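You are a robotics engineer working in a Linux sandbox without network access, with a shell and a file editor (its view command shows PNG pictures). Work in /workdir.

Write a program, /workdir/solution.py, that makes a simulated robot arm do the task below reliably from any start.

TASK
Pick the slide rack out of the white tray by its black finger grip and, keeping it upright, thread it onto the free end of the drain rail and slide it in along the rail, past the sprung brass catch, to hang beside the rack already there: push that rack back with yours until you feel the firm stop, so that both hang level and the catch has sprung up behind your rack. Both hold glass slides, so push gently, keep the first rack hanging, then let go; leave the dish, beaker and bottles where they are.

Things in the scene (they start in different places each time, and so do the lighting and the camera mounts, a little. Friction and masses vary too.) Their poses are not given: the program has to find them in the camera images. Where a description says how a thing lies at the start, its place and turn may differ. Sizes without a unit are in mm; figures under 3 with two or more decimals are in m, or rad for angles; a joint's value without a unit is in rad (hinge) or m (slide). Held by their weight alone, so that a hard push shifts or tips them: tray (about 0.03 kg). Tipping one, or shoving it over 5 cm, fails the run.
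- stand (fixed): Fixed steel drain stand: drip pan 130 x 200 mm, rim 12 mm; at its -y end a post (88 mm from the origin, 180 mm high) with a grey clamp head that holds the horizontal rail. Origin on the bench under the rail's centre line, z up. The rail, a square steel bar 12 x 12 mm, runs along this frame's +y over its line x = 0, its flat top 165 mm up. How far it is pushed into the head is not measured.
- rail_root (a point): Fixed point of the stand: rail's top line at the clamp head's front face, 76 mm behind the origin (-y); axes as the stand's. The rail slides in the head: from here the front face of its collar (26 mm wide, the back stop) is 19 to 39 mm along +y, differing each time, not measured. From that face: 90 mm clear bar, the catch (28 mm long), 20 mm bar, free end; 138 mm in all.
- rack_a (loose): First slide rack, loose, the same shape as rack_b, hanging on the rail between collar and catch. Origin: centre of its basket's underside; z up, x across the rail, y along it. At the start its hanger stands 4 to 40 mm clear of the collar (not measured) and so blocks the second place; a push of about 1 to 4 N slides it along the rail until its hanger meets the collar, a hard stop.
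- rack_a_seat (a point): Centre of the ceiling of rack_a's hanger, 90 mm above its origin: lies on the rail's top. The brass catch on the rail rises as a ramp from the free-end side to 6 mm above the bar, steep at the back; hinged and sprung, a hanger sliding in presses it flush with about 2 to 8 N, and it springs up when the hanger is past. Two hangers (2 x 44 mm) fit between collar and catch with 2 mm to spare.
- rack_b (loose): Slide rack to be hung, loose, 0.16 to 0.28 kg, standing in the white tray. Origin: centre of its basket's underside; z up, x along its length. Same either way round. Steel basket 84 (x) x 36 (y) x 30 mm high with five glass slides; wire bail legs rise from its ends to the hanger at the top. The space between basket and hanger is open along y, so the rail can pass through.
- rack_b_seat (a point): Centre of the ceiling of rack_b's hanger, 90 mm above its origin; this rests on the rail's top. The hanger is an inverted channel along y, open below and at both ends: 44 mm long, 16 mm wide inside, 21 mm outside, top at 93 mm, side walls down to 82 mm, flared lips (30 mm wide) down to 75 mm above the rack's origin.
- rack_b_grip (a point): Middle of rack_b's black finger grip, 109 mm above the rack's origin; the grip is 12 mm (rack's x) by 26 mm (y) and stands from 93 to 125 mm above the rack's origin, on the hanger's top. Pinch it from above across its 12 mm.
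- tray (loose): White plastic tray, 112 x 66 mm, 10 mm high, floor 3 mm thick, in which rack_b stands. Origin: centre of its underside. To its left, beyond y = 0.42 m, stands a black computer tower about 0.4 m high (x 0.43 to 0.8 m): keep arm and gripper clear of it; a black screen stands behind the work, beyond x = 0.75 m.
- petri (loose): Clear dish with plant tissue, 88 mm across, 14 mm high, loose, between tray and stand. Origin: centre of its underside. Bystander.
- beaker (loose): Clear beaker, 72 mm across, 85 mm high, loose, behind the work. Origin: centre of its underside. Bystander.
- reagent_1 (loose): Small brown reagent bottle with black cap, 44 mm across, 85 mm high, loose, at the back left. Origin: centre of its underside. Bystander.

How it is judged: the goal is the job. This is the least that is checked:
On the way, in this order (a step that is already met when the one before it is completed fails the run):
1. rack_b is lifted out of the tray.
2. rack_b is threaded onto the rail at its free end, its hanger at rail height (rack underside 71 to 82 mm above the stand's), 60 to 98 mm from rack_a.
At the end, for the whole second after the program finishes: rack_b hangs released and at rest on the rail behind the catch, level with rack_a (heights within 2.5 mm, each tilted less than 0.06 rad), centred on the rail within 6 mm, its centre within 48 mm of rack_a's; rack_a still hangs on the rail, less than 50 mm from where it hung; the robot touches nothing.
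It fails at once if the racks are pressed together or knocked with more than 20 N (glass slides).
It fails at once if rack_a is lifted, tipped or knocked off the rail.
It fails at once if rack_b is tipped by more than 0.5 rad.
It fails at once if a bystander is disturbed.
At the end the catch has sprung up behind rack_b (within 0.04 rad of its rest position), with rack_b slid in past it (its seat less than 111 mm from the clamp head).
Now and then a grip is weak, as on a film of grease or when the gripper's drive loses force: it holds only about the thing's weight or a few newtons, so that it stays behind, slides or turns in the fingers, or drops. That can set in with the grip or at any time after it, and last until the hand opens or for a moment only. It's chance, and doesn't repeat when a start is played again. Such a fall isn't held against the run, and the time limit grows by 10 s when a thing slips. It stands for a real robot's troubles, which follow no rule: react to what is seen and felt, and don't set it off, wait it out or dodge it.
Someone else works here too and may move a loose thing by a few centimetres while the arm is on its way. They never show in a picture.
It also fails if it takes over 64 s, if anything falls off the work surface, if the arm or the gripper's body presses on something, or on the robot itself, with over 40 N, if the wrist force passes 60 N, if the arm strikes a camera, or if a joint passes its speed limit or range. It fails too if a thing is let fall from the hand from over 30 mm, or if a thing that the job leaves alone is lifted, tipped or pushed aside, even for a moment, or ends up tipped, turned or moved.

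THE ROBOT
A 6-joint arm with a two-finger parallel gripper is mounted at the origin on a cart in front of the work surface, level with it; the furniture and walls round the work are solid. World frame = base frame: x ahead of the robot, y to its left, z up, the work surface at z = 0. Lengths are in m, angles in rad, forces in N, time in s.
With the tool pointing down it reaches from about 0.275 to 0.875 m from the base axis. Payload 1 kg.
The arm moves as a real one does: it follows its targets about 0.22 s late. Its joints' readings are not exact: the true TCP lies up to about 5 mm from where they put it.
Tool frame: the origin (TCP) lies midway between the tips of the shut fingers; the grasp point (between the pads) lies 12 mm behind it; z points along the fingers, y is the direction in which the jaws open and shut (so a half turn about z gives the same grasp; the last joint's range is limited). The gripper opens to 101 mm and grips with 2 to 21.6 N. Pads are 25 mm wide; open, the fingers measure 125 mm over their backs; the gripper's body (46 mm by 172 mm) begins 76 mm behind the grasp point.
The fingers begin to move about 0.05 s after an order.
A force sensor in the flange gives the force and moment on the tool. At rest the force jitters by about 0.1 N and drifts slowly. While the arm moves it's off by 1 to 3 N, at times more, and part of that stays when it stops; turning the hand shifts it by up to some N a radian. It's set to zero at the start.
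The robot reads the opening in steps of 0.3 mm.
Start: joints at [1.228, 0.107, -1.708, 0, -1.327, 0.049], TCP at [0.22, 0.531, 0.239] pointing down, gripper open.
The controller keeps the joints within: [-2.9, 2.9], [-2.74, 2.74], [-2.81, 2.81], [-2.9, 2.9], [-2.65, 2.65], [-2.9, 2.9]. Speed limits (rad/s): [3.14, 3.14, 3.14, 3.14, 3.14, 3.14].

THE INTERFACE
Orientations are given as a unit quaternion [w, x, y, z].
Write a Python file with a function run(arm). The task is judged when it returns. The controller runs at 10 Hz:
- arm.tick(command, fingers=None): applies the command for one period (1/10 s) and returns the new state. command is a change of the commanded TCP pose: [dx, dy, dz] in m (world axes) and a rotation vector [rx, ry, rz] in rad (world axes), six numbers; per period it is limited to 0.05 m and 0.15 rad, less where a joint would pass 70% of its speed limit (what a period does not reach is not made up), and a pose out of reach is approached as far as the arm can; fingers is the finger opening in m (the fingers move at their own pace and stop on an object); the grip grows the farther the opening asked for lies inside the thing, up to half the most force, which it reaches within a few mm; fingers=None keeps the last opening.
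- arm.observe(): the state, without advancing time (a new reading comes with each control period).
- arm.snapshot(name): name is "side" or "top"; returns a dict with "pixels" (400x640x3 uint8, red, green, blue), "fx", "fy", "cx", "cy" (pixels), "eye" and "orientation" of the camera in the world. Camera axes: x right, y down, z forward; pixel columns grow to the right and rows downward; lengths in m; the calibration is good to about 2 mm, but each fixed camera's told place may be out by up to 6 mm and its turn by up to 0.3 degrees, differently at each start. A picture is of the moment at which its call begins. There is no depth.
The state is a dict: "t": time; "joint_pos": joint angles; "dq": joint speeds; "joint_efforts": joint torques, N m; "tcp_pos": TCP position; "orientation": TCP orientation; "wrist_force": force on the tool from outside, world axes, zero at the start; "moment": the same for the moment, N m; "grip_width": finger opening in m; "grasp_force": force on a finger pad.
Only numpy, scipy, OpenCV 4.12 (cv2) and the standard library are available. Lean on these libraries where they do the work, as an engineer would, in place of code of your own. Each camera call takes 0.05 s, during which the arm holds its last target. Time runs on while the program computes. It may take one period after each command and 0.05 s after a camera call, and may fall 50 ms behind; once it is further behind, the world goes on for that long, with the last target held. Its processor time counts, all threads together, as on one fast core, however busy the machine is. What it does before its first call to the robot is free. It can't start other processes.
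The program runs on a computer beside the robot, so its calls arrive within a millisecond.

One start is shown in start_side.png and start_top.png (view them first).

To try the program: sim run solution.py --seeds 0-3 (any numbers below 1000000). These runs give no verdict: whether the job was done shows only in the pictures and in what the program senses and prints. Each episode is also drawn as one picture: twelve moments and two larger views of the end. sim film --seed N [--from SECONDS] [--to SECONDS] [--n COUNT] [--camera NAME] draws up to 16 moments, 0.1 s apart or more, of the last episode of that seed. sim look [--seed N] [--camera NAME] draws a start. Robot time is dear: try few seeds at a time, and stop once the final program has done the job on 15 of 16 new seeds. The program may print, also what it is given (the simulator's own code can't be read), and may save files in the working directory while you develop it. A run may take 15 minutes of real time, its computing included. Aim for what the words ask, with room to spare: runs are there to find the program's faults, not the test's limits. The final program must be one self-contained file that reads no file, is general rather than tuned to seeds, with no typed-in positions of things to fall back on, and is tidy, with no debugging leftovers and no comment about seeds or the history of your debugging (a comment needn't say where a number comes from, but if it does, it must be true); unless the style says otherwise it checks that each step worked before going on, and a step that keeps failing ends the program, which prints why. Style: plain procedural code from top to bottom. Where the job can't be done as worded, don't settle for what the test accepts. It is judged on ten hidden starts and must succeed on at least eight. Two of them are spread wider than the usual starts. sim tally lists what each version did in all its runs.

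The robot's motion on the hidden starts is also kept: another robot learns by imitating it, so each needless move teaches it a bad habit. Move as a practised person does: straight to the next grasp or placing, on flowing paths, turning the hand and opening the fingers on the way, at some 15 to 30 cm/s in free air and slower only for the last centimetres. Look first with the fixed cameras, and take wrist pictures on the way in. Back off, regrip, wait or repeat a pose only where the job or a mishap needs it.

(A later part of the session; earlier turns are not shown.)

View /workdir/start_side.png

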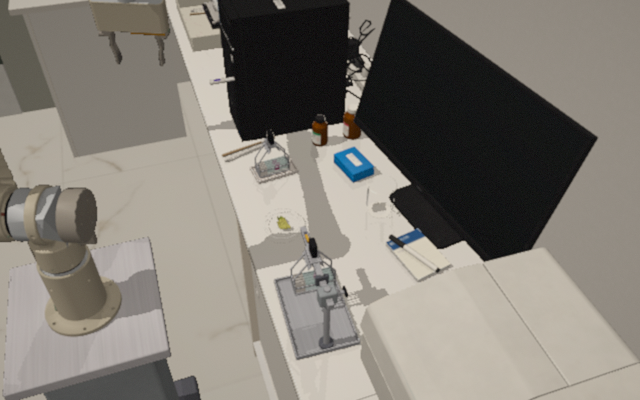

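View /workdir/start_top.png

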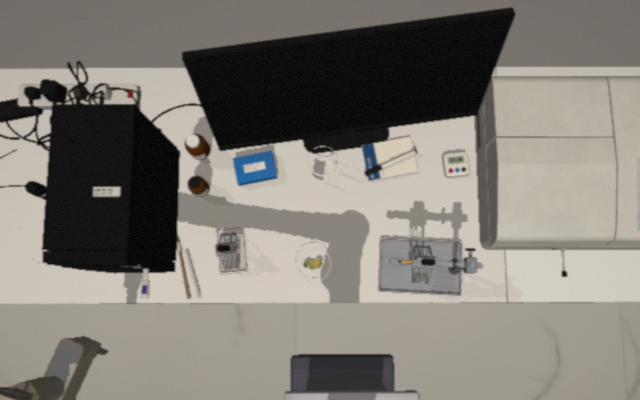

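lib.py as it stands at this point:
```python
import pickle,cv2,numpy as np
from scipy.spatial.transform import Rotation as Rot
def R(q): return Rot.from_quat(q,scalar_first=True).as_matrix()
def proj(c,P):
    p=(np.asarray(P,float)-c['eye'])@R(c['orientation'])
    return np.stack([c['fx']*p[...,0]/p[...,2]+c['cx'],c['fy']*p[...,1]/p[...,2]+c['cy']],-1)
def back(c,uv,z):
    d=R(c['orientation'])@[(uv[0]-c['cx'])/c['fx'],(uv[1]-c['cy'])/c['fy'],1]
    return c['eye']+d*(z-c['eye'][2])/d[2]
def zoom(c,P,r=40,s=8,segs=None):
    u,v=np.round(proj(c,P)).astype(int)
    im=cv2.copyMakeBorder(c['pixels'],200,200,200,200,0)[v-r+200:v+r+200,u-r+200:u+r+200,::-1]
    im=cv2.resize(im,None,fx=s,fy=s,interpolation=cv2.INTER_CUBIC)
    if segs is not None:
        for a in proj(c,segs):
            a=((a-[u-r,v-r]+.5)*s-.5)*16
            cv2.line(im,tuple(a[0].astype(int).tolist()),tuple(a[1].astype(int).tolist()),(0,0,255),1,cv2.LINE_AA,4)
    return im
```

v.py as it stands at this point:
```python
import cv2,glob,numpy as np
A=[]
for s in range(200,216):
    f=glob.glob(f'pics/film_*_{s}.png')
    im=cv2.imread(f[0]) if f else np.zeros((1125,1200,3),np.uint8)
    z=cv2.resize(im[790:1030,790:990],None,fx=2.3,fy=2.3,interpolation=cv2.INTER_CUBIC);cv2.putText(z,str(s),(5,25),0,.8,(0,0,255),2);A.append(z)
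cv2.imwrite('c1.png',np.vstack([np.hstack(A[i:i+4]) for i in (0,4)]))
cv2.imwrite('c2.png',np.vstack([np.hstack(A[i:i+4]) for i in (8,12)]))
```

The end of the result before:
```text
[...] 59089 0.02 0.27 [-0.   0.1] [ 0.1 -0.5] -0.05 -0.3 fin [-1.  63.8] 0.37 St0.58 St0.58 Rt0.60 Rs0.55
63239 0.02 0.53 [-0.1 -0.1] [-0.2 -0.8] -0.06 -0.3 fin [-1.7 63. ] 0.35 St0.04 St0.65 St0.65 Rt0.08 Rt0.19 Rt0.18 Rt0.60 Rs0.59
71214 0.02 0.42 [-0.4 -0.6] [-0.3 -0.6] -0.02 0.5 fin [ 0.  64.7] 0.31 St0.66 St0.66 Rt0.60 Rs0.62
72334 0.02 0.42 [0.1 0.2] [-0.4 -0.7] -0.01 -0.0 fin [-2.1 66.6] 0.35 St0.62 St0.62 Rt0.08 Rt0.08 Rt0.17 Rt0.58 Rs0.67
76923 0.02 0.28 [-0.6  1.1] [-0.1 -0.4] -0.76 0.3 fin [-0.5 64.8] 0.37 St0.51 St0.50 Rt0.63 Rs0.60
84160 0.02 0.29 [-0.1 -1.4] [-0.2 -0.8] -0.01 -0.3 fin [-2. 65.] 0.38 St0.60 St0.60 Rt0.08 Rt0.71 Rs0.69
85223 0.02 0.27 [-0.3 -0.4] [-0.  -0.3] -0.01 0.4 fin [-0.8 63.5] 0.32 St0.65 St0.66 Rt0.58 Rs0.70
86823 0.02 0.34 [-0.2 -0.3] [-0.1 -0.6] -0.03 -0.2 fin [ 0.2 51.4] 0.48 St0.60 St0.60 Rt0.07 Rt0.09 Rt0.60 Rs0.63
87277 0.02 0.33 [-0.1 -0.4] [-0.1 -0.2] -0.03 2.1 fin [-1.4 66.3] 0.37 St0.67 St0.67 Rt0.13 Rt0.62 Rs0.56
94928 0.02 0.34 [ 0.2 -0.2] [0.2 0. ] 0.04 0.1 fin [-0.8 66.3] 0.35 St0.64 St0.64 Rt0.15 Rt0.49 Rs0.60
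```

```bash
cd /workdir; cat solution.py logwrap.py > dev.py; sim run dev.py --seeds 208,212 | grep -v -E "drawn|printed"; sim tally | tail -2; cat > v.py <<'E'
from lib import *
import glob,os
for f in sorted(glob.glob('logs/*.pkl'),key=os.path.getmtime)[-2:]:
    L,I,rail=pickle.load(open(f,'rb'))
    P=np.array([s['tcp_pos'] for s,_ in L if s['grasp_force']>5]);T=[s['t'] for s,_ in L if s['grasp_force']>5]
    print(f,' '.join('(%.0f,%.0f)'%(np.hypot(*(p-P[0])[:2])*1e3,(p-P[0])[2]*1e3+3) for p in P[:26]))
E
python3 v.py
```

```text
seed 208: ran (13.17 s, 0.27 s of it while the program computed)
  peaks (forces smoothed over 0.04 s; joint_speed as a share of its limit): {'wrist_N': 7.91, 'joint_speed': 0.22}
      3.2 reach_for         seat [ 10.3 436.1 -72. ] p0.00 hold [0. 0. 0.] F [1.6 1.7 1.6] sc 0.50-0.55 
      3.6 grasp             seat [ 15.3 435.2 -72. ] p0.00 hold [10.4  2.8 -8. ] F [0.8 0.4 1.1] sc 0.57-0.57 
      6.6 carry             seat [ 15.3 435.2 -72. ] p0.00 hold [ 9.3 -0.1 -8. ] F [1.3 1.3 2.8] sc 0.37-0.50 
      7.2 lower_onto_rail   seat [ 15.3 435.2 -72. ] p0.00 hold [ 9.3 -0.1 -8.6] F [1.5 0.6 2.6] sc 0.00-0.00 
     10.3 push_to_stop      seat [-1.  65.1  0.2] p0.00 hold [ 9.2  0.9 -8.6] F [1.5 7.4 4.6] sc 0.34-0.49 
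     11.8 follow_hanging_rack seat [-1.2 65.1  0. ] p0.00 hold [ 9.2  0.9 -8.6] F [0.  0.  1.3] sc 0.25-0.39 still
    Done: the stop was felt, and the rack hangs behind the catch.
    LOG 08943 t=11.9 yaw 1 [ 566.5 -106.6  165. ] t2s [10.2  2.4  0. ]
seed 212: ran (12.74 s, 0.39 s of it while the program computed)
  peaks (forces smoothed over 0.04 s; joint_speed as a share of its limit): {'wrist_N': 7.82, 'joint_speed': 0.28}
      3.1 reach_for         seat [ 34.1 376.5 -72. ] p0.00 hold [0. 0. 0.] F [2.3 1.9 1.5] sc 0.37-0.67 
      3.5 grasp             seat [ 36.8 377.1 -72. ] p0.00 hold [ 0.8 -4.6 -8.1] F [0.8 1.3 0.7] sc 0.32-0.32 
      6.3 carry             seat [ 36.8 377.1 -72. ] p0.00 hold [-1.1 -2.8 -8.1] F [2.4 2.4 4. ] sc 0.21-0.36 
      7.0 lower_onto_rail   seat [ 36.8 377.1 -72. ] p0.00 hold [-1.1 -2.8 -8.5] F [1.5 1.6 2.8] sc 0.00-0.00 
      9.8 push_to_stop      seat [-1.2 66.9  0.1] p0.00 hold [-1.1 -2.8 -8.5] F [1.5 8.4 4.9] sc 0.13-0.20 
     11.3 follow_hanging_rack seat [-0.2 68.6  0. ] p0.00 hold [-1.1 -2.8 -8.5] F [0.  0.  2.5] sc 0.05-0.22 still
    Done: the stop was felt, and the rack hangs behind the catch.
    LOG 56254 t=11.4 yaw 8 [ 521.5 -154.6  165. ] t2s [-1.9 -5.7  0. ]
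2 run
version 14, dev.py: 2 runs, on seeds 208,212; peak wrist force 8 N, highest fall 0 mm, largest shift of a thing to be left alone 14 mm
The program as it stands hasn't run.
logs/08943.pkl (0,3) (0,3) (0,3) (5,5) (3,19) (0,40) (1,63) (2,86) (13,104) (32,113) (53,117) (74,118) (95,119) (115,119) (134,118) (152,117) (169,116) (192,114) (205,113) (225,109) (236,106) (252,101) (261,99) (273,96) (279,94) (287,89)
logs/56254.pkl (0,3) (0,3) (0,3) (5,6) (3,19) (0,40) (0,62) (1,84) (10,102) (26,111) (45,115) (64,116) (83,116) (101,116) (118,115) (140,112) (153,111) (173,107) (184,105) (200,101) (208,98) (220,95) (227,93) (235,88) (239,86) (242,81)
```

```bash
cd /workdir; python3 -m py_compile solution.py && sim run solution.py --seeds 300-307 | grep -v -E "printed|drawn"; sim tally | tail -2
```

```text
seed 300: ran (13.12 s, 1.18 s of it while the program computed)
  peaks (forces smoothed over 0.04 s; joint_speed as a share of its limit): {'wrist_N': 7.56, 'joint_speed': 0.28}
    Done: the stop was felt, and the rack hangs behind the catch.
seed 301: ran (13.58 s, 1.08 s of it while the program computed)
  peaks (forces smoothed over 0.04 s; joint_speed as a share of its limit): {'wrist_N': 8.35, 'joint_speed': 0.29}
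    Done: the stop was felt, and the rack hangs behind the catch.
seed 302: ran (14.09 s, 1.14 s of it while the program computed)
  peaks (forces smoothed over 0.04 s; joint_speed as a share of its limit): {'wrist_N': 8.27, 'joint_speed': 0.22}
    Done: the stop was felt, and the rack hangs behind the catch.
seed 303: ran (13.77 s, 1.52 s of it while the program computed)
  peaks (forces smoothed over 0.04 s; joint_speed as a share of its limit): {'wrist_N': 7.39, 'joint_speed': 0.26}
    Done: the stop was felt, and the rack hangs behind the catch.
seed 304: ran (13.49 s, 0.94 s of it while the program computed)
  peaks (forces smoothed over 0.04 s; joint_speed as a share of its limit): {'wrist_N': 8.55, 'joint_speed': 0.24}
    Done: the stop was felt, and the rack hangs behind the catch.
seed 305: ran (12.78 s, 0.28 s of it while the program computed)
  peaks (forces smoothed over 0.04 s; joint_speed as a share of its limit): {'wrist_N': 7.5, 'joint_speed': 0.22}
    Done: the stop was felt, and the rack hangs behind the catch.
seed 306: ran (12.87 s, 0.57 s of it while the program computed)
  peaks (forces smoothed over 0.04 s; joint_speed as a share of its limit): {'wrist_N': 8.55, 'joint_speed': 0.22}
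    Done: the stop was felt, and the rack hangs behind the catch.
seed 307: ran (13.27 s, 0.57 s of it while the program computed)
  peaks (forces smoothed over 0.04 s; joint_speed as a share of its limit): {'wrist_N': 8.7, 'joint_speed': 0.22}
    Done: the stop was felt, and the rack hangs behind the catch.
8 run
version 14, dev.py: 2 runs, on seeds 208,212; peak wrist force 8 N, highest fall 0 mm, largest shift of a thing to be left alone 14 mm
version 15, solution.py as it stands: 8 runs, on seeds 300-307; peak wrist force 9 N, highest fall 0 mm, largest shift of a thing to be left alone 35 mm
```

```bash
cd /workdir; sim run solution.py --seeds 308-315 | grep -v -E "printed|drawn"; sim tally | tail -1; cat > v.py <<'E'
import cv2,glob,numpy as np
A=[]
for s in range(300,316):
    f=glob.glob(f'pics/film_*_{s}.png')
    im=cv2.imread(f[0]) if f else np.zeros((1125,1200,3),np.uint8)
    z=cv2.resize(im[790:1030,790:990],None,fx=2.3,fy=2.3,interpolation=cv2.INTER_CUBIC);cv2.putText(z,str(s),(5,25),0,.8,(0,0,255),2);A.append(z)
cv2.imwrite('c1.png',np.vstack([np.hstack(A[i:i+4]) for i in (0,4)]))
cv2.imwrite('c2.png',np.vstack([np.hstack(A[i:i+4]) for i in (8,12)]))
E
python3 v.py; sed -n '1,45p;/^# -* matching/,/^# -* moving/p' solution.py
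```

View /workdir/c1.png

View /workdir/c2.png

```text
seed 308: ran (13.3 s, 0.6 s of it while the program computed)
  peaks (forces smoothed over 0.04 s; joint_speed as a share of its limit): {'wrist_N': 7.46, 'joint_speed': 0.27}
    Done: the stop was felt, and the rack hangs behind the catch.
seed 309: ran (12.84 s, 0.49 s of it while the program computed)
  peaks (forces smoothed over 0.04 s; joint_speed as a share of its limit): {'wrist_N': 7.46, 'joint_speed': 0.31}
    Done: the stop was felt, and the rack hangs behind the catch.
seed 310: ran (12.85 s, 0.45 s of it while the program computed)
  peaks (forces smoothed over 0.04 s; joint_speed as a share of its limit): {'wrist_N': 8.28, 'joint_speed': 0.23}
    Done: the stop was felt, and the rack hangs behind the catch.
seed 311: ran (13.03 s, 0.63 s of it while the program computed)
  peaks (forces smoothed over 0.04 s; joint_speed as a share of its limit): {'wrist_N': 8.12, 'joint_speed': 0.26}
    Done: the stop was felt, and the rack hangs behind the catch.
seed 312: ran (12.96 s, 0.36 s of it while the program computed)
  peaks (forces smoothed over 0.04 s; joint_speed as a share of its limit): {'wrist_N': 7.8, 'joint_speed': 0.25}
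    Done: the stop was felt, and the rack hangs behind the catch.
seed 313: ran (12.54 s, 0.14 s of it while the program computed)
  peaks (forces smoothed over 0.04 s; joint_speed as a share of its limit): {'wrist_N': 8.28, 'joint_speed': 0.3}
    Done: the stop was felt, and the rack hangs behind the catch.
seed 314: ran (12.83 s, 0.33 s of it while the program computed)
  peaks (forces smoothed over 0.04 s; joint_speed as a share of its limit): {'wrist_N': 8.14, 'joint_speed': 0.25}
    Done: the stop was felt, and the rack hangs behind the catch.
seed 315: ran (12.91 s, 0.21 s of it while the program computed)
  peaks (forces smoothed over 0.04 s; joint_speed as a share of its limit): {'wrist_N': 7.94, 'joint_speed': 0.28}
    Done: the stop was felt, and the rack hangs behind the catch.
8 run
version 15, solution.py as it stands: 16 runs, on seeds 300-315; peak wrist force 9 N, highest fall 0 mm, largest shift of a thing to be left alone 38 mm
"""Take the slide rack from the tray and hang it on the drain rail, behind the sprung catch.

Things are found by matching drawn models to the edges in the pictures. Places are kept as
the side camera sees them. That camera also watches the rack in the hand, so its calibration
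error and the arm's drop out of the threading: the offset from the rack's seat to the TCP
reading takes up both. The rail's height and the firm stop are found by feel.
"""
import itertools

import cv2
import numpy as np
from scipy.interpolate import BSpline
from scipy.spatial.transform import Rotation, Slerp

cv2.setNumThreads(1)

UP = np.array([0.0, 0.0, 1.0])
PERIOD = 0.1
START_TCP = np.array([0.22, 0.531, 0.239])
POINT_DOWN = Rotation.from_euler("ZX", [np.pi / 2, np.pi])  # jaws along x
OPEN, SHUT = 0.046, 0.0
SENSOR_TO_SEAT = 0.19
ATTEMPTS = 6
LAST_ATTEMPT_TIME = 48.0

# Match scores: enough to confirm a thing where it is expected, and to find it elsewhere.
CONFIRMED, FOUND = 0.21, 0.36

# Rack: the seat's height above its underside, then heights above the seat.
SEAT = 0.090
GRIP = 0.019
FINGERTIPS = 0.008
HALF_HANGER = 0.022
TRAY_FLOOR = 0.003

# Rail: its height, then distances along it from the collar.
RAIL_TOP = 0.165
SECOND_PLACE = 0.066
BRASS_MIDDLE = 0.100  # of the part of the catch that looks yellow from above
HANGS_ALONE = 0.125  # farther out, a released rack may tip off the end
TOUCHDOWN = 0.138
CLEAR_OF_END = 0.180

TOWER_CORNER = np.array([0.43, 0.42])
SCREEN_X = 0.75
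# ---------------------------------------------------------------- matching

def slopes(image):
    return cv2.Sobel(image, -1, 1, 0, scale=0.125), cv2.Sobel(image, -1, 0, 1, scale=0.125)


def directions(grey, floor):
    """Gradient directions: near unit length where the contrast exceeds floor."""
    dx, dy = slopes(grey)
    length = np.sqrt(dx ** 2 + dy ** 2 + floor ** 2)
    return dx / length, dy / length


def alignments(pixels):
    """Colour edges as doubled angles, which are the same whichever side is the darker."""
    mix = np.array([[0.33, 0.34, 0.33], [0, -2, 2], [1.4, -1.4, 0]])  # brightness and two tints
    dx, dy = slopes(cv2.transform(cv2.LUT(pixels, np.log(np.arange(256, dtype=np.float32) + 20)), mix))
    xx, yy, xy = (cv2.transform(product, np.ones((1, 3))) for product in (dx * dx, dy * dy, dx * dy))
    total = xx + yy + 0.02 ** 2
    return (xx - yy) / total, 2 * xy / total


def look(arm, name):
    """Take a picture, and add what the searches need."""
    tcp = arm.observe()["tcp_pos"]
    view = dict(arm.snapshot(name), tcp=tcp)
    view["axes"] = Rotation.from_quat(view["orientation"], scalar_first=True).as_matrix()
    red = view["pixels"][..., 0].astype(np.float32)
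    red /= np.percentile(red[::8, ::8], 90)
    # Steel is darker than the bench, but may be lighter than the arm's shadow on it.
    view["edges"] = cv2.merge([*directions(red, 0.03), *alignments(view["pixels"])])
    return view


def draw(view, model, origin, rotation):
    """A template of the edges that a model would show in a picture, and its top left pixel."""
    pixels = project(view, np.array([part for part, _ in model]) @ rotation.as_matrix().T + origin)
    corner = np.floor(pixels.min((0, 1))).astype(int) - 4
    width, height = np.ceil(pixels.max((0, 1))).astype(int) + 5 - corner
    canvas = np.ones((4 * height, 4 * width), np.float32)
    outlines = np.round(((pixels - corner + 0.5) * 4 - 0.5) * 16).astype(np.int32)
    for outline, (_, grey) in zip(outlines, model):
        cv2.fillConvexPoly(canvas, cv2.convexHull(outline), grey, shift=4)
    small = cv2.resize(canvas, (width, height), interpolation=cv2.INTER_AREA)
    x, y = directions(cv2.GaussianBlur(small, (0, 0), 0.6), 0.06)
    length = np.hypot(x, y) + 1e-6
    template = cv2.merge([0.45 * x, 0.45 * y, 0.55 * (x * x - y * y) / length, 1.1 * x * y / length])
    return template / np.float32(np.sqrt((length ** 2).sum() * (length > 0.04).sum())), corner


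def summit(before, middle, after):
    """Offset and height of the top of the parabola through three evenly spaced samples."""
    offset = np.clip(0.5 * (before - after) / min(before - 2 * middle + after, -1e-9), -0.5, 0.5)
    return offset, middle + 0.25 * offset * (after - before)


def match(view, model, origin, rotation, reach):
    """Slide a model up to reach pixels over a picture: best score, its origin's pixel, next best score."""
    template, corner = draw(view, model, origin, rotation)
    size = (template.shape[1] + 2 * reach, template.shape[0] + 2 * reach)
    window = cv2.warpAffine(view["edges"], np.c_[np.eye(2), reach - corner], size, flags=cv2.INTER_NEAREST)
    scores = cv2.matchTemplate(window, template, cv2.TM_CCORR)
    u, v = np.add(cv2.minMaxLoc(scores[1:-1, 1:-1])[3], 1)
    du, top_u = summit(*scores[v, u - 1:u + 2])
    dv, top_v = summit(*scores[v - 1:v + 2, u])
    best = top_u + top_v - scores[v, u]
    scores[max(v - 2, 0):v + 3, max(u - 2, 0):u + 3] = 0
    return best, project(view, origin) + [u + du, v + dv] - reach, scores.max()


def sight(view, seat, rotation, reach):
    """The pixel of a rack's seat near where it is expected, or None if there is no clear answer."""
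    best, pixel, next_best = match(view, RACK, seat, rotation, reach)
    return pixel if best > max(CONFIRMED, 1.2 * next_best) else None


def sweep(view, model, origin, rotation_at, angles, reach):
    """Fit a model's place at its height, and one angle: score, origin and angle."""
    fits = [match(view, model, origin, rotation_at(angle), reach) for angle in angles]
    scores = [fit[0] for fit in fits]
    best = int(np.argmax(scores))
    angle = angles[best]
    if 0 < best < len(angles) - 1:
        angle += (angles[1] - angles[0]) * summit(*scores[best - 1:best + 2])[0]
    score, pixel, _ = match(view, model, point_seen(view, fits[best][1], origin), rotation_at(angle), 3)
    return score, point_seen(view, pixel, origin), angle


def locate(view, model, origin, yaw, reach, spread, count):
    """Fit an upright model near a guess: score, origin and yaw."""
    return sweep(view, model, origin, turn, yaw + np.linspace(-spread, spread, count), reach)


def locate_tilted(view, seat, yaw, reach):
    """Fit a rack that may lean forward or back: score, seat and pitch."""
    return sweep(view, RACK, seat, lambda pitch: turn(yaw, pitch), np.linspace(-0.24, 0.24, 7), reach)


# ---------------------------------------------------------------- finding things

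def spots(view, strength, least, height):
    """Bright spots of an image within the arm's reach, brightest first: pixel and long axis."""
    smooth = cv2.GaussianBlur(strength, (0, 0), 1.5)
    peaks = np.argwhere((smooth > least) & (smooth == cv2.dilate(smooth, np.ones((13, 13)))))
    found = []
    for v, u in sorted(peaks, key=lambda peak: -smooth[tuple(peak)]):
        x, y, _ = point_seen(view, (u, v), height * UP)
        if 0.275 < np.hypot(x, y) < 0.875 and y < TOWER_CORNER[1] and x < SCREEN_X:
            patch = cv2.getRectSubPix(strength, (21, 21), (float(u), float(v)))
            labels = cv2.connectedComponents((patch > 0.6 * smooth[v, u]).astype(np.uint8))[1]
            spot = cv2.dilate((labels == labels[10, 10]).astype(np.uint8), None)
            m = cv2.moments(np.minimum(patch, smooth[v, u]) * spot)
            angle = 0.5 * np.arctan2(2 * m["mu11"], m["mu20"] - m["mu02"])
            found.append((np.array([u - 10 + m["m10"] / m["m00"], v - 10 + m["m01"] / m["m00"]]),
                          np.array([np.cos(angle), np.sin(angle)])))
    return found[:30]


def black_spots(top):
    """Spots in the top picture that may be a rack's finger grip."""
    bright = top["pixels"].max(axis=2).astype(np.float32)
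    solid = cv2.morphologyEx(bright, cv2.MORPH_CLOSE, np.ones((3, 3)))
    around = cv2.morphologyEx(solid, cv2.MORPH_CLOSE, np.ones((11, 11)))
    return spots(top, (around - solid) / (around + 18), 0.25, SEAT + GRIP)


def brass_spots(top):
    """Spots in the top picture that may be the catch."""
    colour = top["pixels"] / np.percentile(top["pixels"][::8, ::8], 90, axis=(0, 1))
    yellow = (np.minimum(colour[..., 0], 1.3 * colour[..., 1]) - colour[..., 2]).astype(np.float32)
    return spots(top, cv2.morphologyEx(yellow, cv2.MORPH_TOPHAT, np.ones((7, 7))), 0.07, RAIL_TOP)


def find_rail(top, side):
    """Find the stand by its catch and the grip of the rack beside it. None if it isn't seen."""
    for (brass, _), (black, _) in itertools.product(brass_spots(top), black_spots(top)):
        catch = point_seen(top, brass, (RAIL_TOP + 0.003) * UP)
        grip = point_seen(top, black, (RAIL_TOP + GRIP + 0.003) * UP)
        if not 0.025 < np.hypot(*(catch - grip)[:2]) < 0.095:
            continue
        yaw = heading(catch - grip)
        score, stand, yaw = locate(top, STAND, catch - turn(yaw).apply([0, 0.056, 0.003]), yaw, 10, 0.05, 5)
        if score < FOUND:
            continue
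        _, stand, yaw = locate(top, STAND, stand, yaw, 3, 0.012, 3)
        axes = turn(yaw).as_matrix()
        from_top = stand + axes[:, 1] * ((catch - stand) @ axes[:, 1] - BRASS_MIDDLE)
        # From the side the pan may be hidden, so that camera goes by the rail and the first rack.
        score, pixel, _ = match(side, loaded_rail((grip - from_top) @ axes[:, 1]), from_top, turn(yaw), 14)
        if score > CONFIRMED:
            collar = point_seen(side, pixel, from_top)
            return {"collar": collar, "yaw": yaw, "axes": axes, "top_to_side": collar - from_top}
    return None


def is_first_rack(view, rail, pixel):
    """Whether a seat at this pixel of the side picture would be that of the first rack."""
    across, along, _ = to_rail(rail, point_seen(view, pixel, rail["collar"]))
    return abs(across) < 0.008 and 0 < along < SECOND_PLACE + 0.01


def find_standing_rack(top, side, rail):
    """Find the rack that isn't on the rail: its seat in each picture and its yaw, or None."""
    for pixel, long_axis in black_spots(top):
        across, along, _ = to_rail(rail, point_seen(top, pixel, rail["collar"] + GRIP * UP) + rail["top_to_side"])
        if abs(across) < 0.03 and -0.08 < along < SECOND_PLACE + 0.01:
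            continue
        grip = point_seen(top, pixel, (TRAY_FLOOR + SEAT + GRIP) * UP)
        yaw = heading(point_seen(top, pixel + long_axis, grip) - grip)
        score, from_top, yaw = locate(top, RACK, grip - GRIP * UP, yaw, 4, 0.24, 5)
        if score < FOUND:
            continue
        yaw = (yaw + 2.1) % np.pi - 2.1  # the way round that the last joint can reach
        side_score, from_side, side_yaw = locate(side, RACK, from_top + rail["top_to_side"], yaw, 10, 0.06, 3)
        if score + side_score > 2.4 * FOUND:
            return from_top, from_side, (yaw + side_yaw) / 2
    return None


def follow_standing_rack(arm, rail, rack):
    """Look whether the standing rack is "still" in place, has "moved" (and where to) or is "unseen"."""
    side = look(arm, "side")
    rotation = turn(rack["yaw"], rack["pitch"])
    score, pixel, _ = match(side, RACK, rack["seat"], rotation, 3)
    in_place = score > CONFIRMED and np.linalg.norm(pixel - project(side, rack["seat"])) < 1.3
    if in_place and score > FOUND:
        return "still"
    for reach in (28, 12, 5):
        better, seat, yaw = locate(side, RACK, rack["seat"], rack["yaw"], reach, 0.3, 7)
        if not is_first_rack(side, rail, project(side, seat)):
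            if better > max(FOUND, 1.2 * score * in_place):
                rack.update(seat=seat, yaw=yaw, pitch=0.0)
                return "moved"
            break
    return "still" if in_place else "unseen"


def follow_hanging_rack(arm, rail, rack):
    """The same for the rack released on the rail, where the catch may tilt it."""
    side = look(arm, "side")
    along = max(to_rail(rail, rack["seat"])[1], SECOND_PLACE)
    best, best_score = None, CONFIRMED
    for guess in along + np.array([0, 0.018, 0.036]):
        score, seat, pitch = locate_tilted(side, from_rail(rail, 0, guess, 0), rail["yaw"], 5)
        if abs(pitch) < 0.06 or to_rail(rail, seat)[1] < SECOND_PLACE + 0.003:
            pitch = 0.0
        seat = point_seen(side, project(side, seat), rail["collar"] + HALF_HANGER * abs(pitch) * UP)
        across, out, _ = to_rail(rail, seat)
        if score > best_score and abs(across) < 0.006 and out > SECOND_PLACE - 0.008:
            best, best_score = {"seat": seat, "yaw": rail["yaw"], "pitch": pitch}, score
        if best_score > FOUND:
            break
    if best is None:
        return "unseen"
    moved = np.linalg.norm(best["seat"] - rack["seat"]) > 0.004
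    rack.update(best)
    return "moved" if moved else "still"


def follow_rack(arm, rail, rack):
    return (follow_hanging_rack if rack["hung"] else follow_standing_rack)(arm, rail, rack)


# ---------------------------------------------------------------- moving and feeling
```

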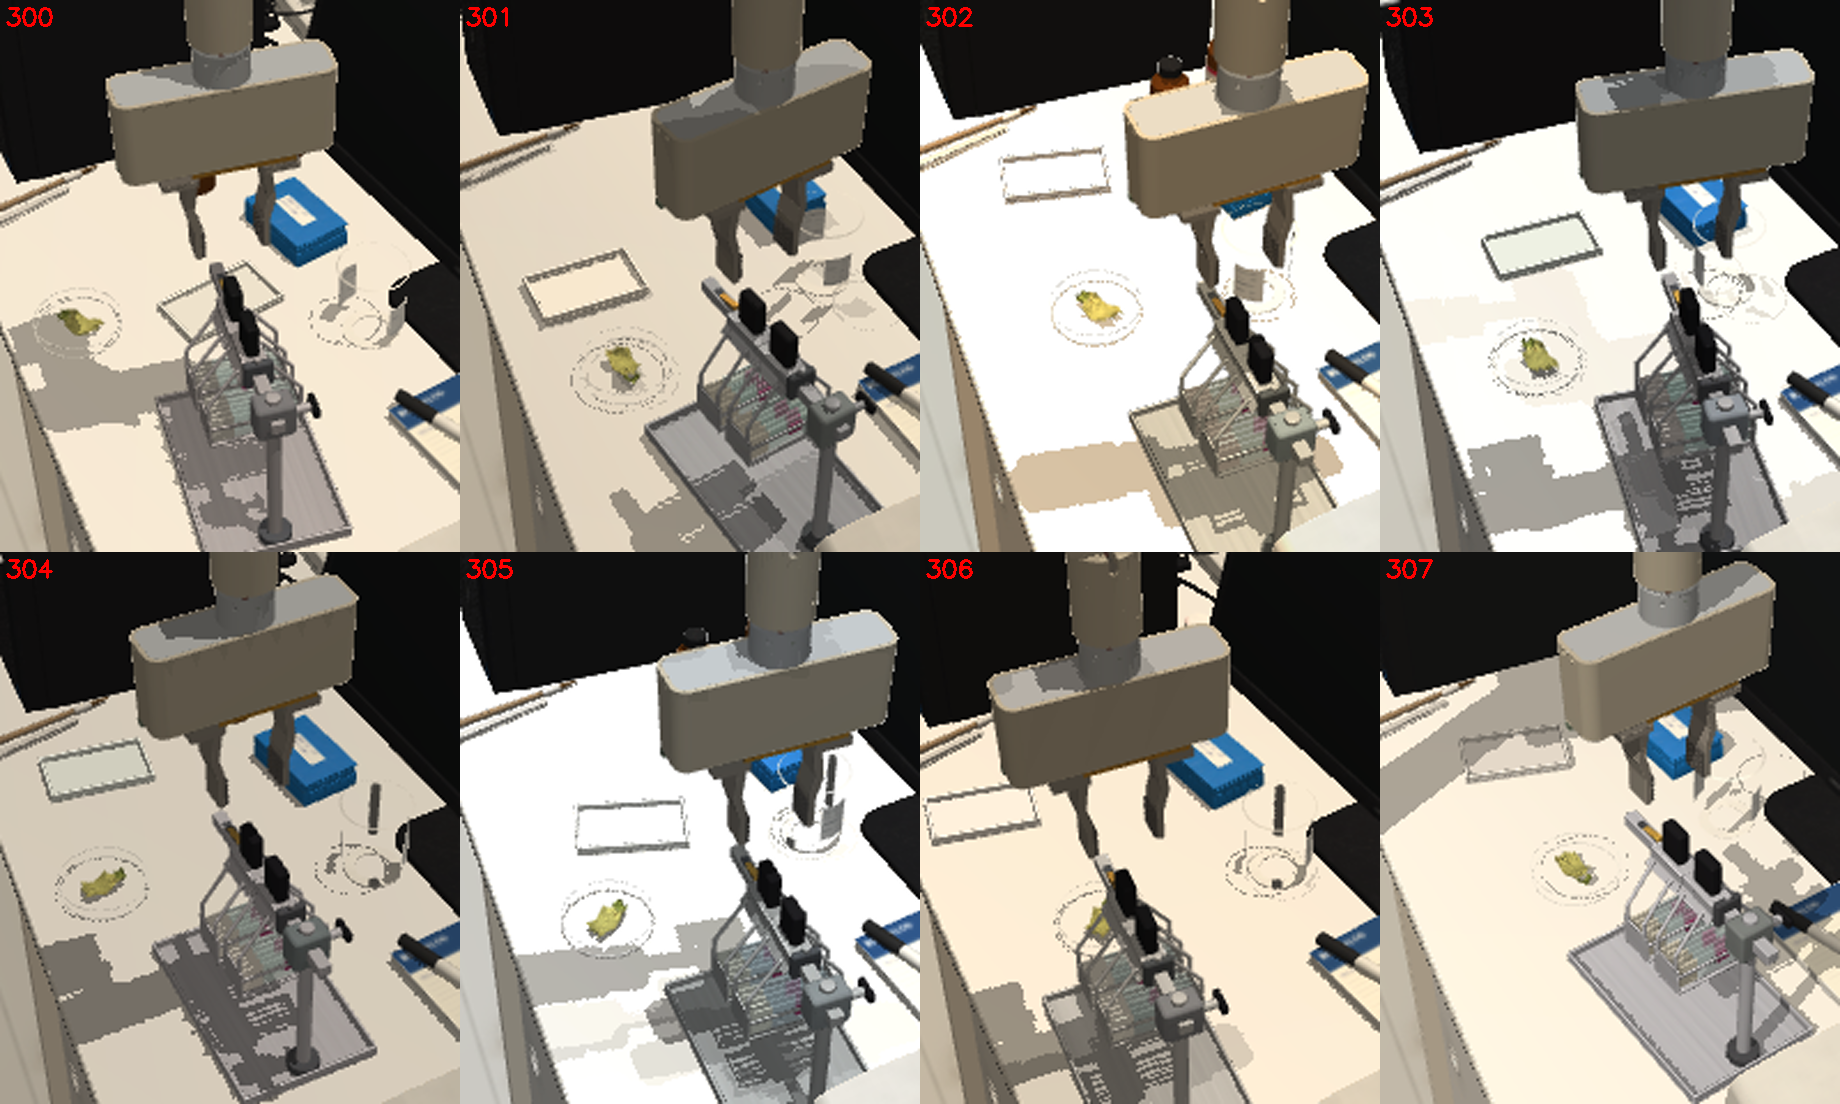

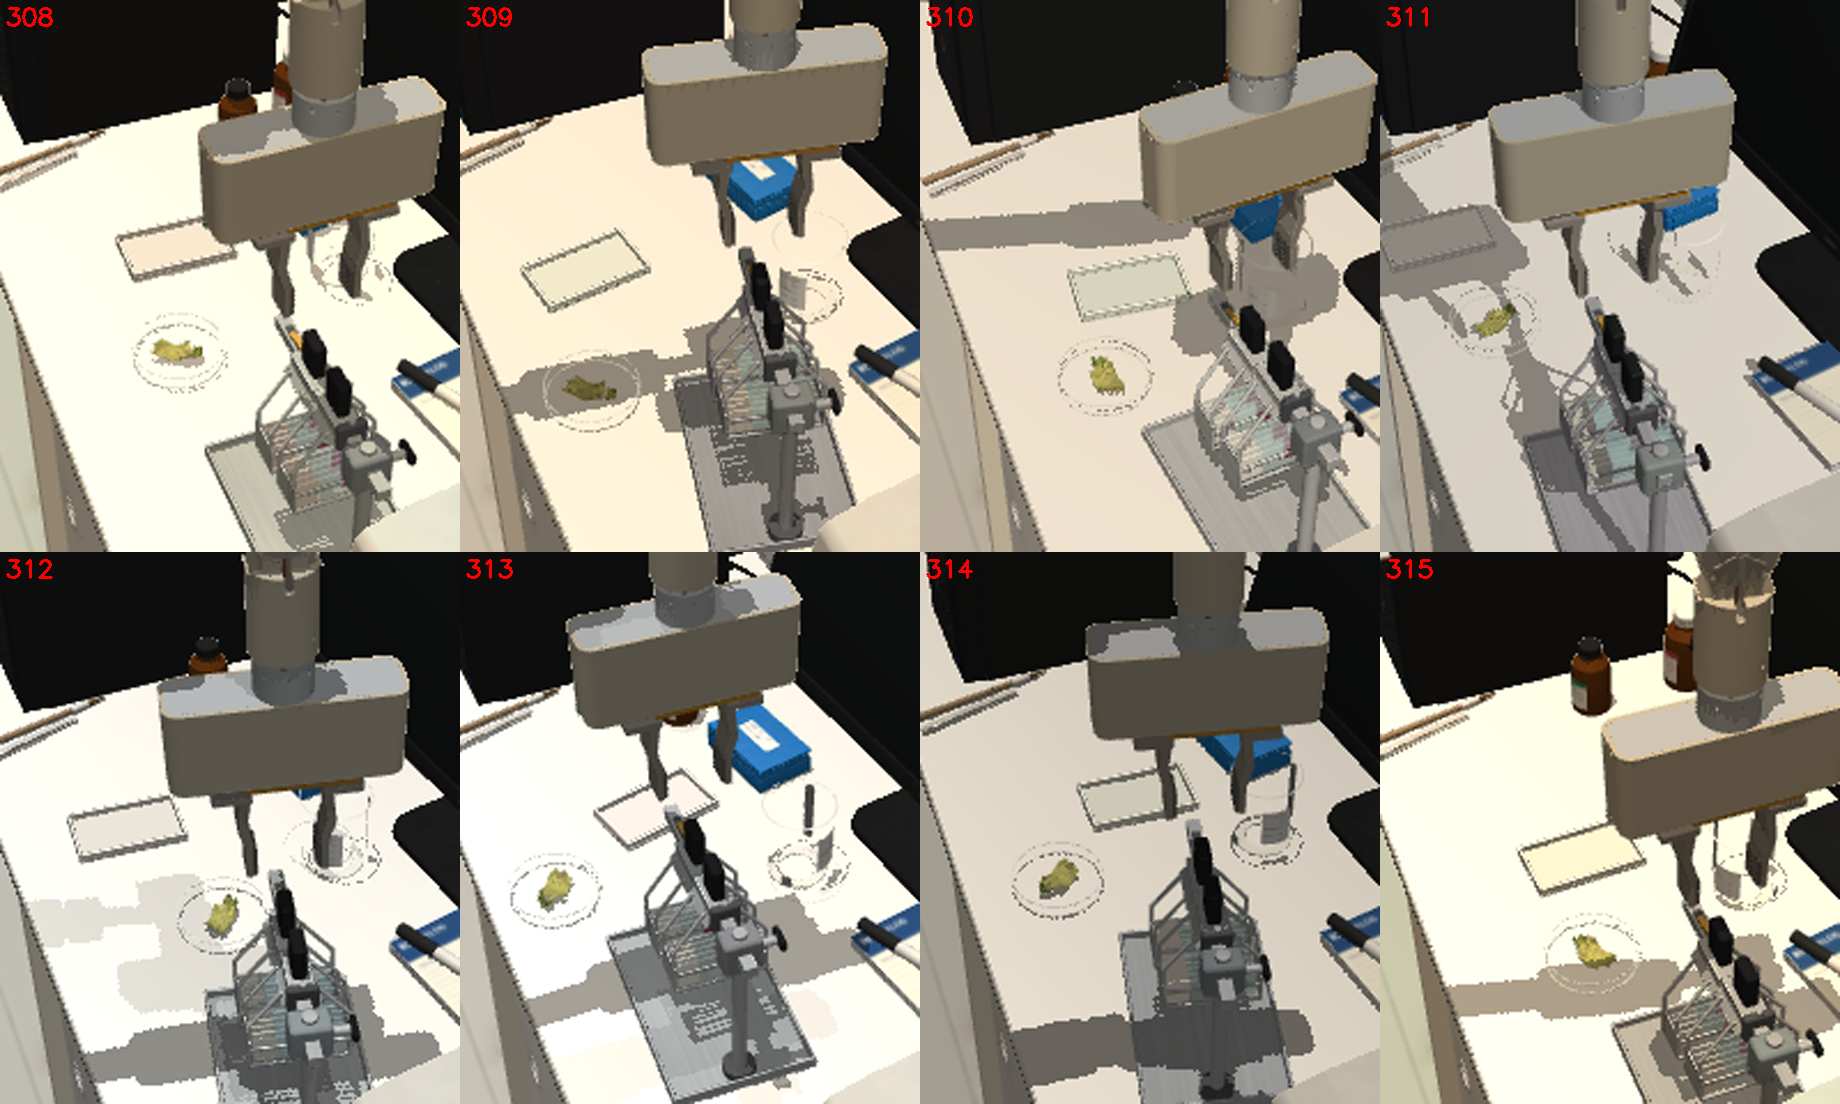

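```bash
cd /workdir; cat > mock.py <<'E'
import pickle,glob,numpy as np,solution as S
from solution import *
np.set_printoptions(precision=1,suppress=True)
class Mock:
    def __init__(s,I,side,lose): s.I=I;s.side=side;s.s=dict(I[0][1],tcp_pos=START_TCP.copy(),t=0.);s.f=.1;s.lose=lose;s.held=0
    def observe(s): return s.s
    def snapshot(s,n): return s.I[0][2] if n=='top' else s.side
    def tick(s,c,f=None):
        if f is not None: s.f=f
        s.held=s.held+1 if s.f==0 else 0
        w,g=(s.f,0.) if s.f>0 else (.012,10.8) if s.held<s.lose[0] else s.lose[1]
        s.s=dict(s.s,t=s.s['t']+.1,tcp_pos=s.s['tcp_pos']+c[:3],grip_width=w,grasp_force=g);return s.s
L,I,_=pickle.load(open('logs/08943.pkl','rb'))
for name,lose in dict(weak=(4,(.012,5.)),lost=(8,(0.,0.)),empty=(0,(0.,0.)),hanger=(0,(.021,10.)),norail=(999,0)).items():
    print('--',name);S.ATTEMPTS=2;run(Mock(I,I[1][2],lose))
print('-- rack tilted on the catch (logged real slip)')
L,I,_=pickle.load(open('logs/72334.pkl','rb'));a=Mock(I,I[1][2],(999,0));rail=find_rail(look(a,'top'),look(a,'side'))
a.side=[c for n,o,c in I if n=='side' and 9.2<o['t']<9.6][-1]
rack=dict(seat=from_rail(rail,0,.075,0),yaw=rail['yaw'],pitch=0.,hung=True,missed=False)
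hand=dict(position=a.s['tcp_pos'],rotation=POINT_DOWN,states=[a.s],full_grip=10.8,to_grasp=FINGERTIPS*UP)
print(find_again(a,hand,rail,rack),to_rail(rail,rack['seat'])*1e3,rack['pitch'],reach_for(a,hand,rail,rack),grasp(a,hand,rack))
E
python3 mock.py; grep -n -i -E "seed|debug|pickle|open\(" solution.py; sim tally | tail -1
```

```text
-- weak
Mishap: the grip went weak during the lift.
Stopped after 2 attempts: the grip went weak during the lift.
-- lost
Mishap: the rack slipped out of the fingers.
Stopped after 2 attempts: the rack slipped out of the fingers.
-- empty
Mishap: the fingers closed on nothing.
Stopped after 2 attempts: the fingers closed on nothing.
-- hanger
Mishap: the fingers closed on the hanger, below the grip.
Stopped after 2 attempts: the fingers closed on the hanger, below the grip.
-- norail
Mishap: the hanger did not meet the rail.
Stopped after 2 attempts: the hanger did not meet the rail.
-- rack tilted on the catch (logged real slip)
True [-1.  68.3  3.1] 0.14193794369697574 None None
version 15, solution.py as it stands: 16 runs, on seeds 300-315; peak wrist force 9 N, highest fall 0 mm, largest shift of a thing to be left alone 38 mm
```

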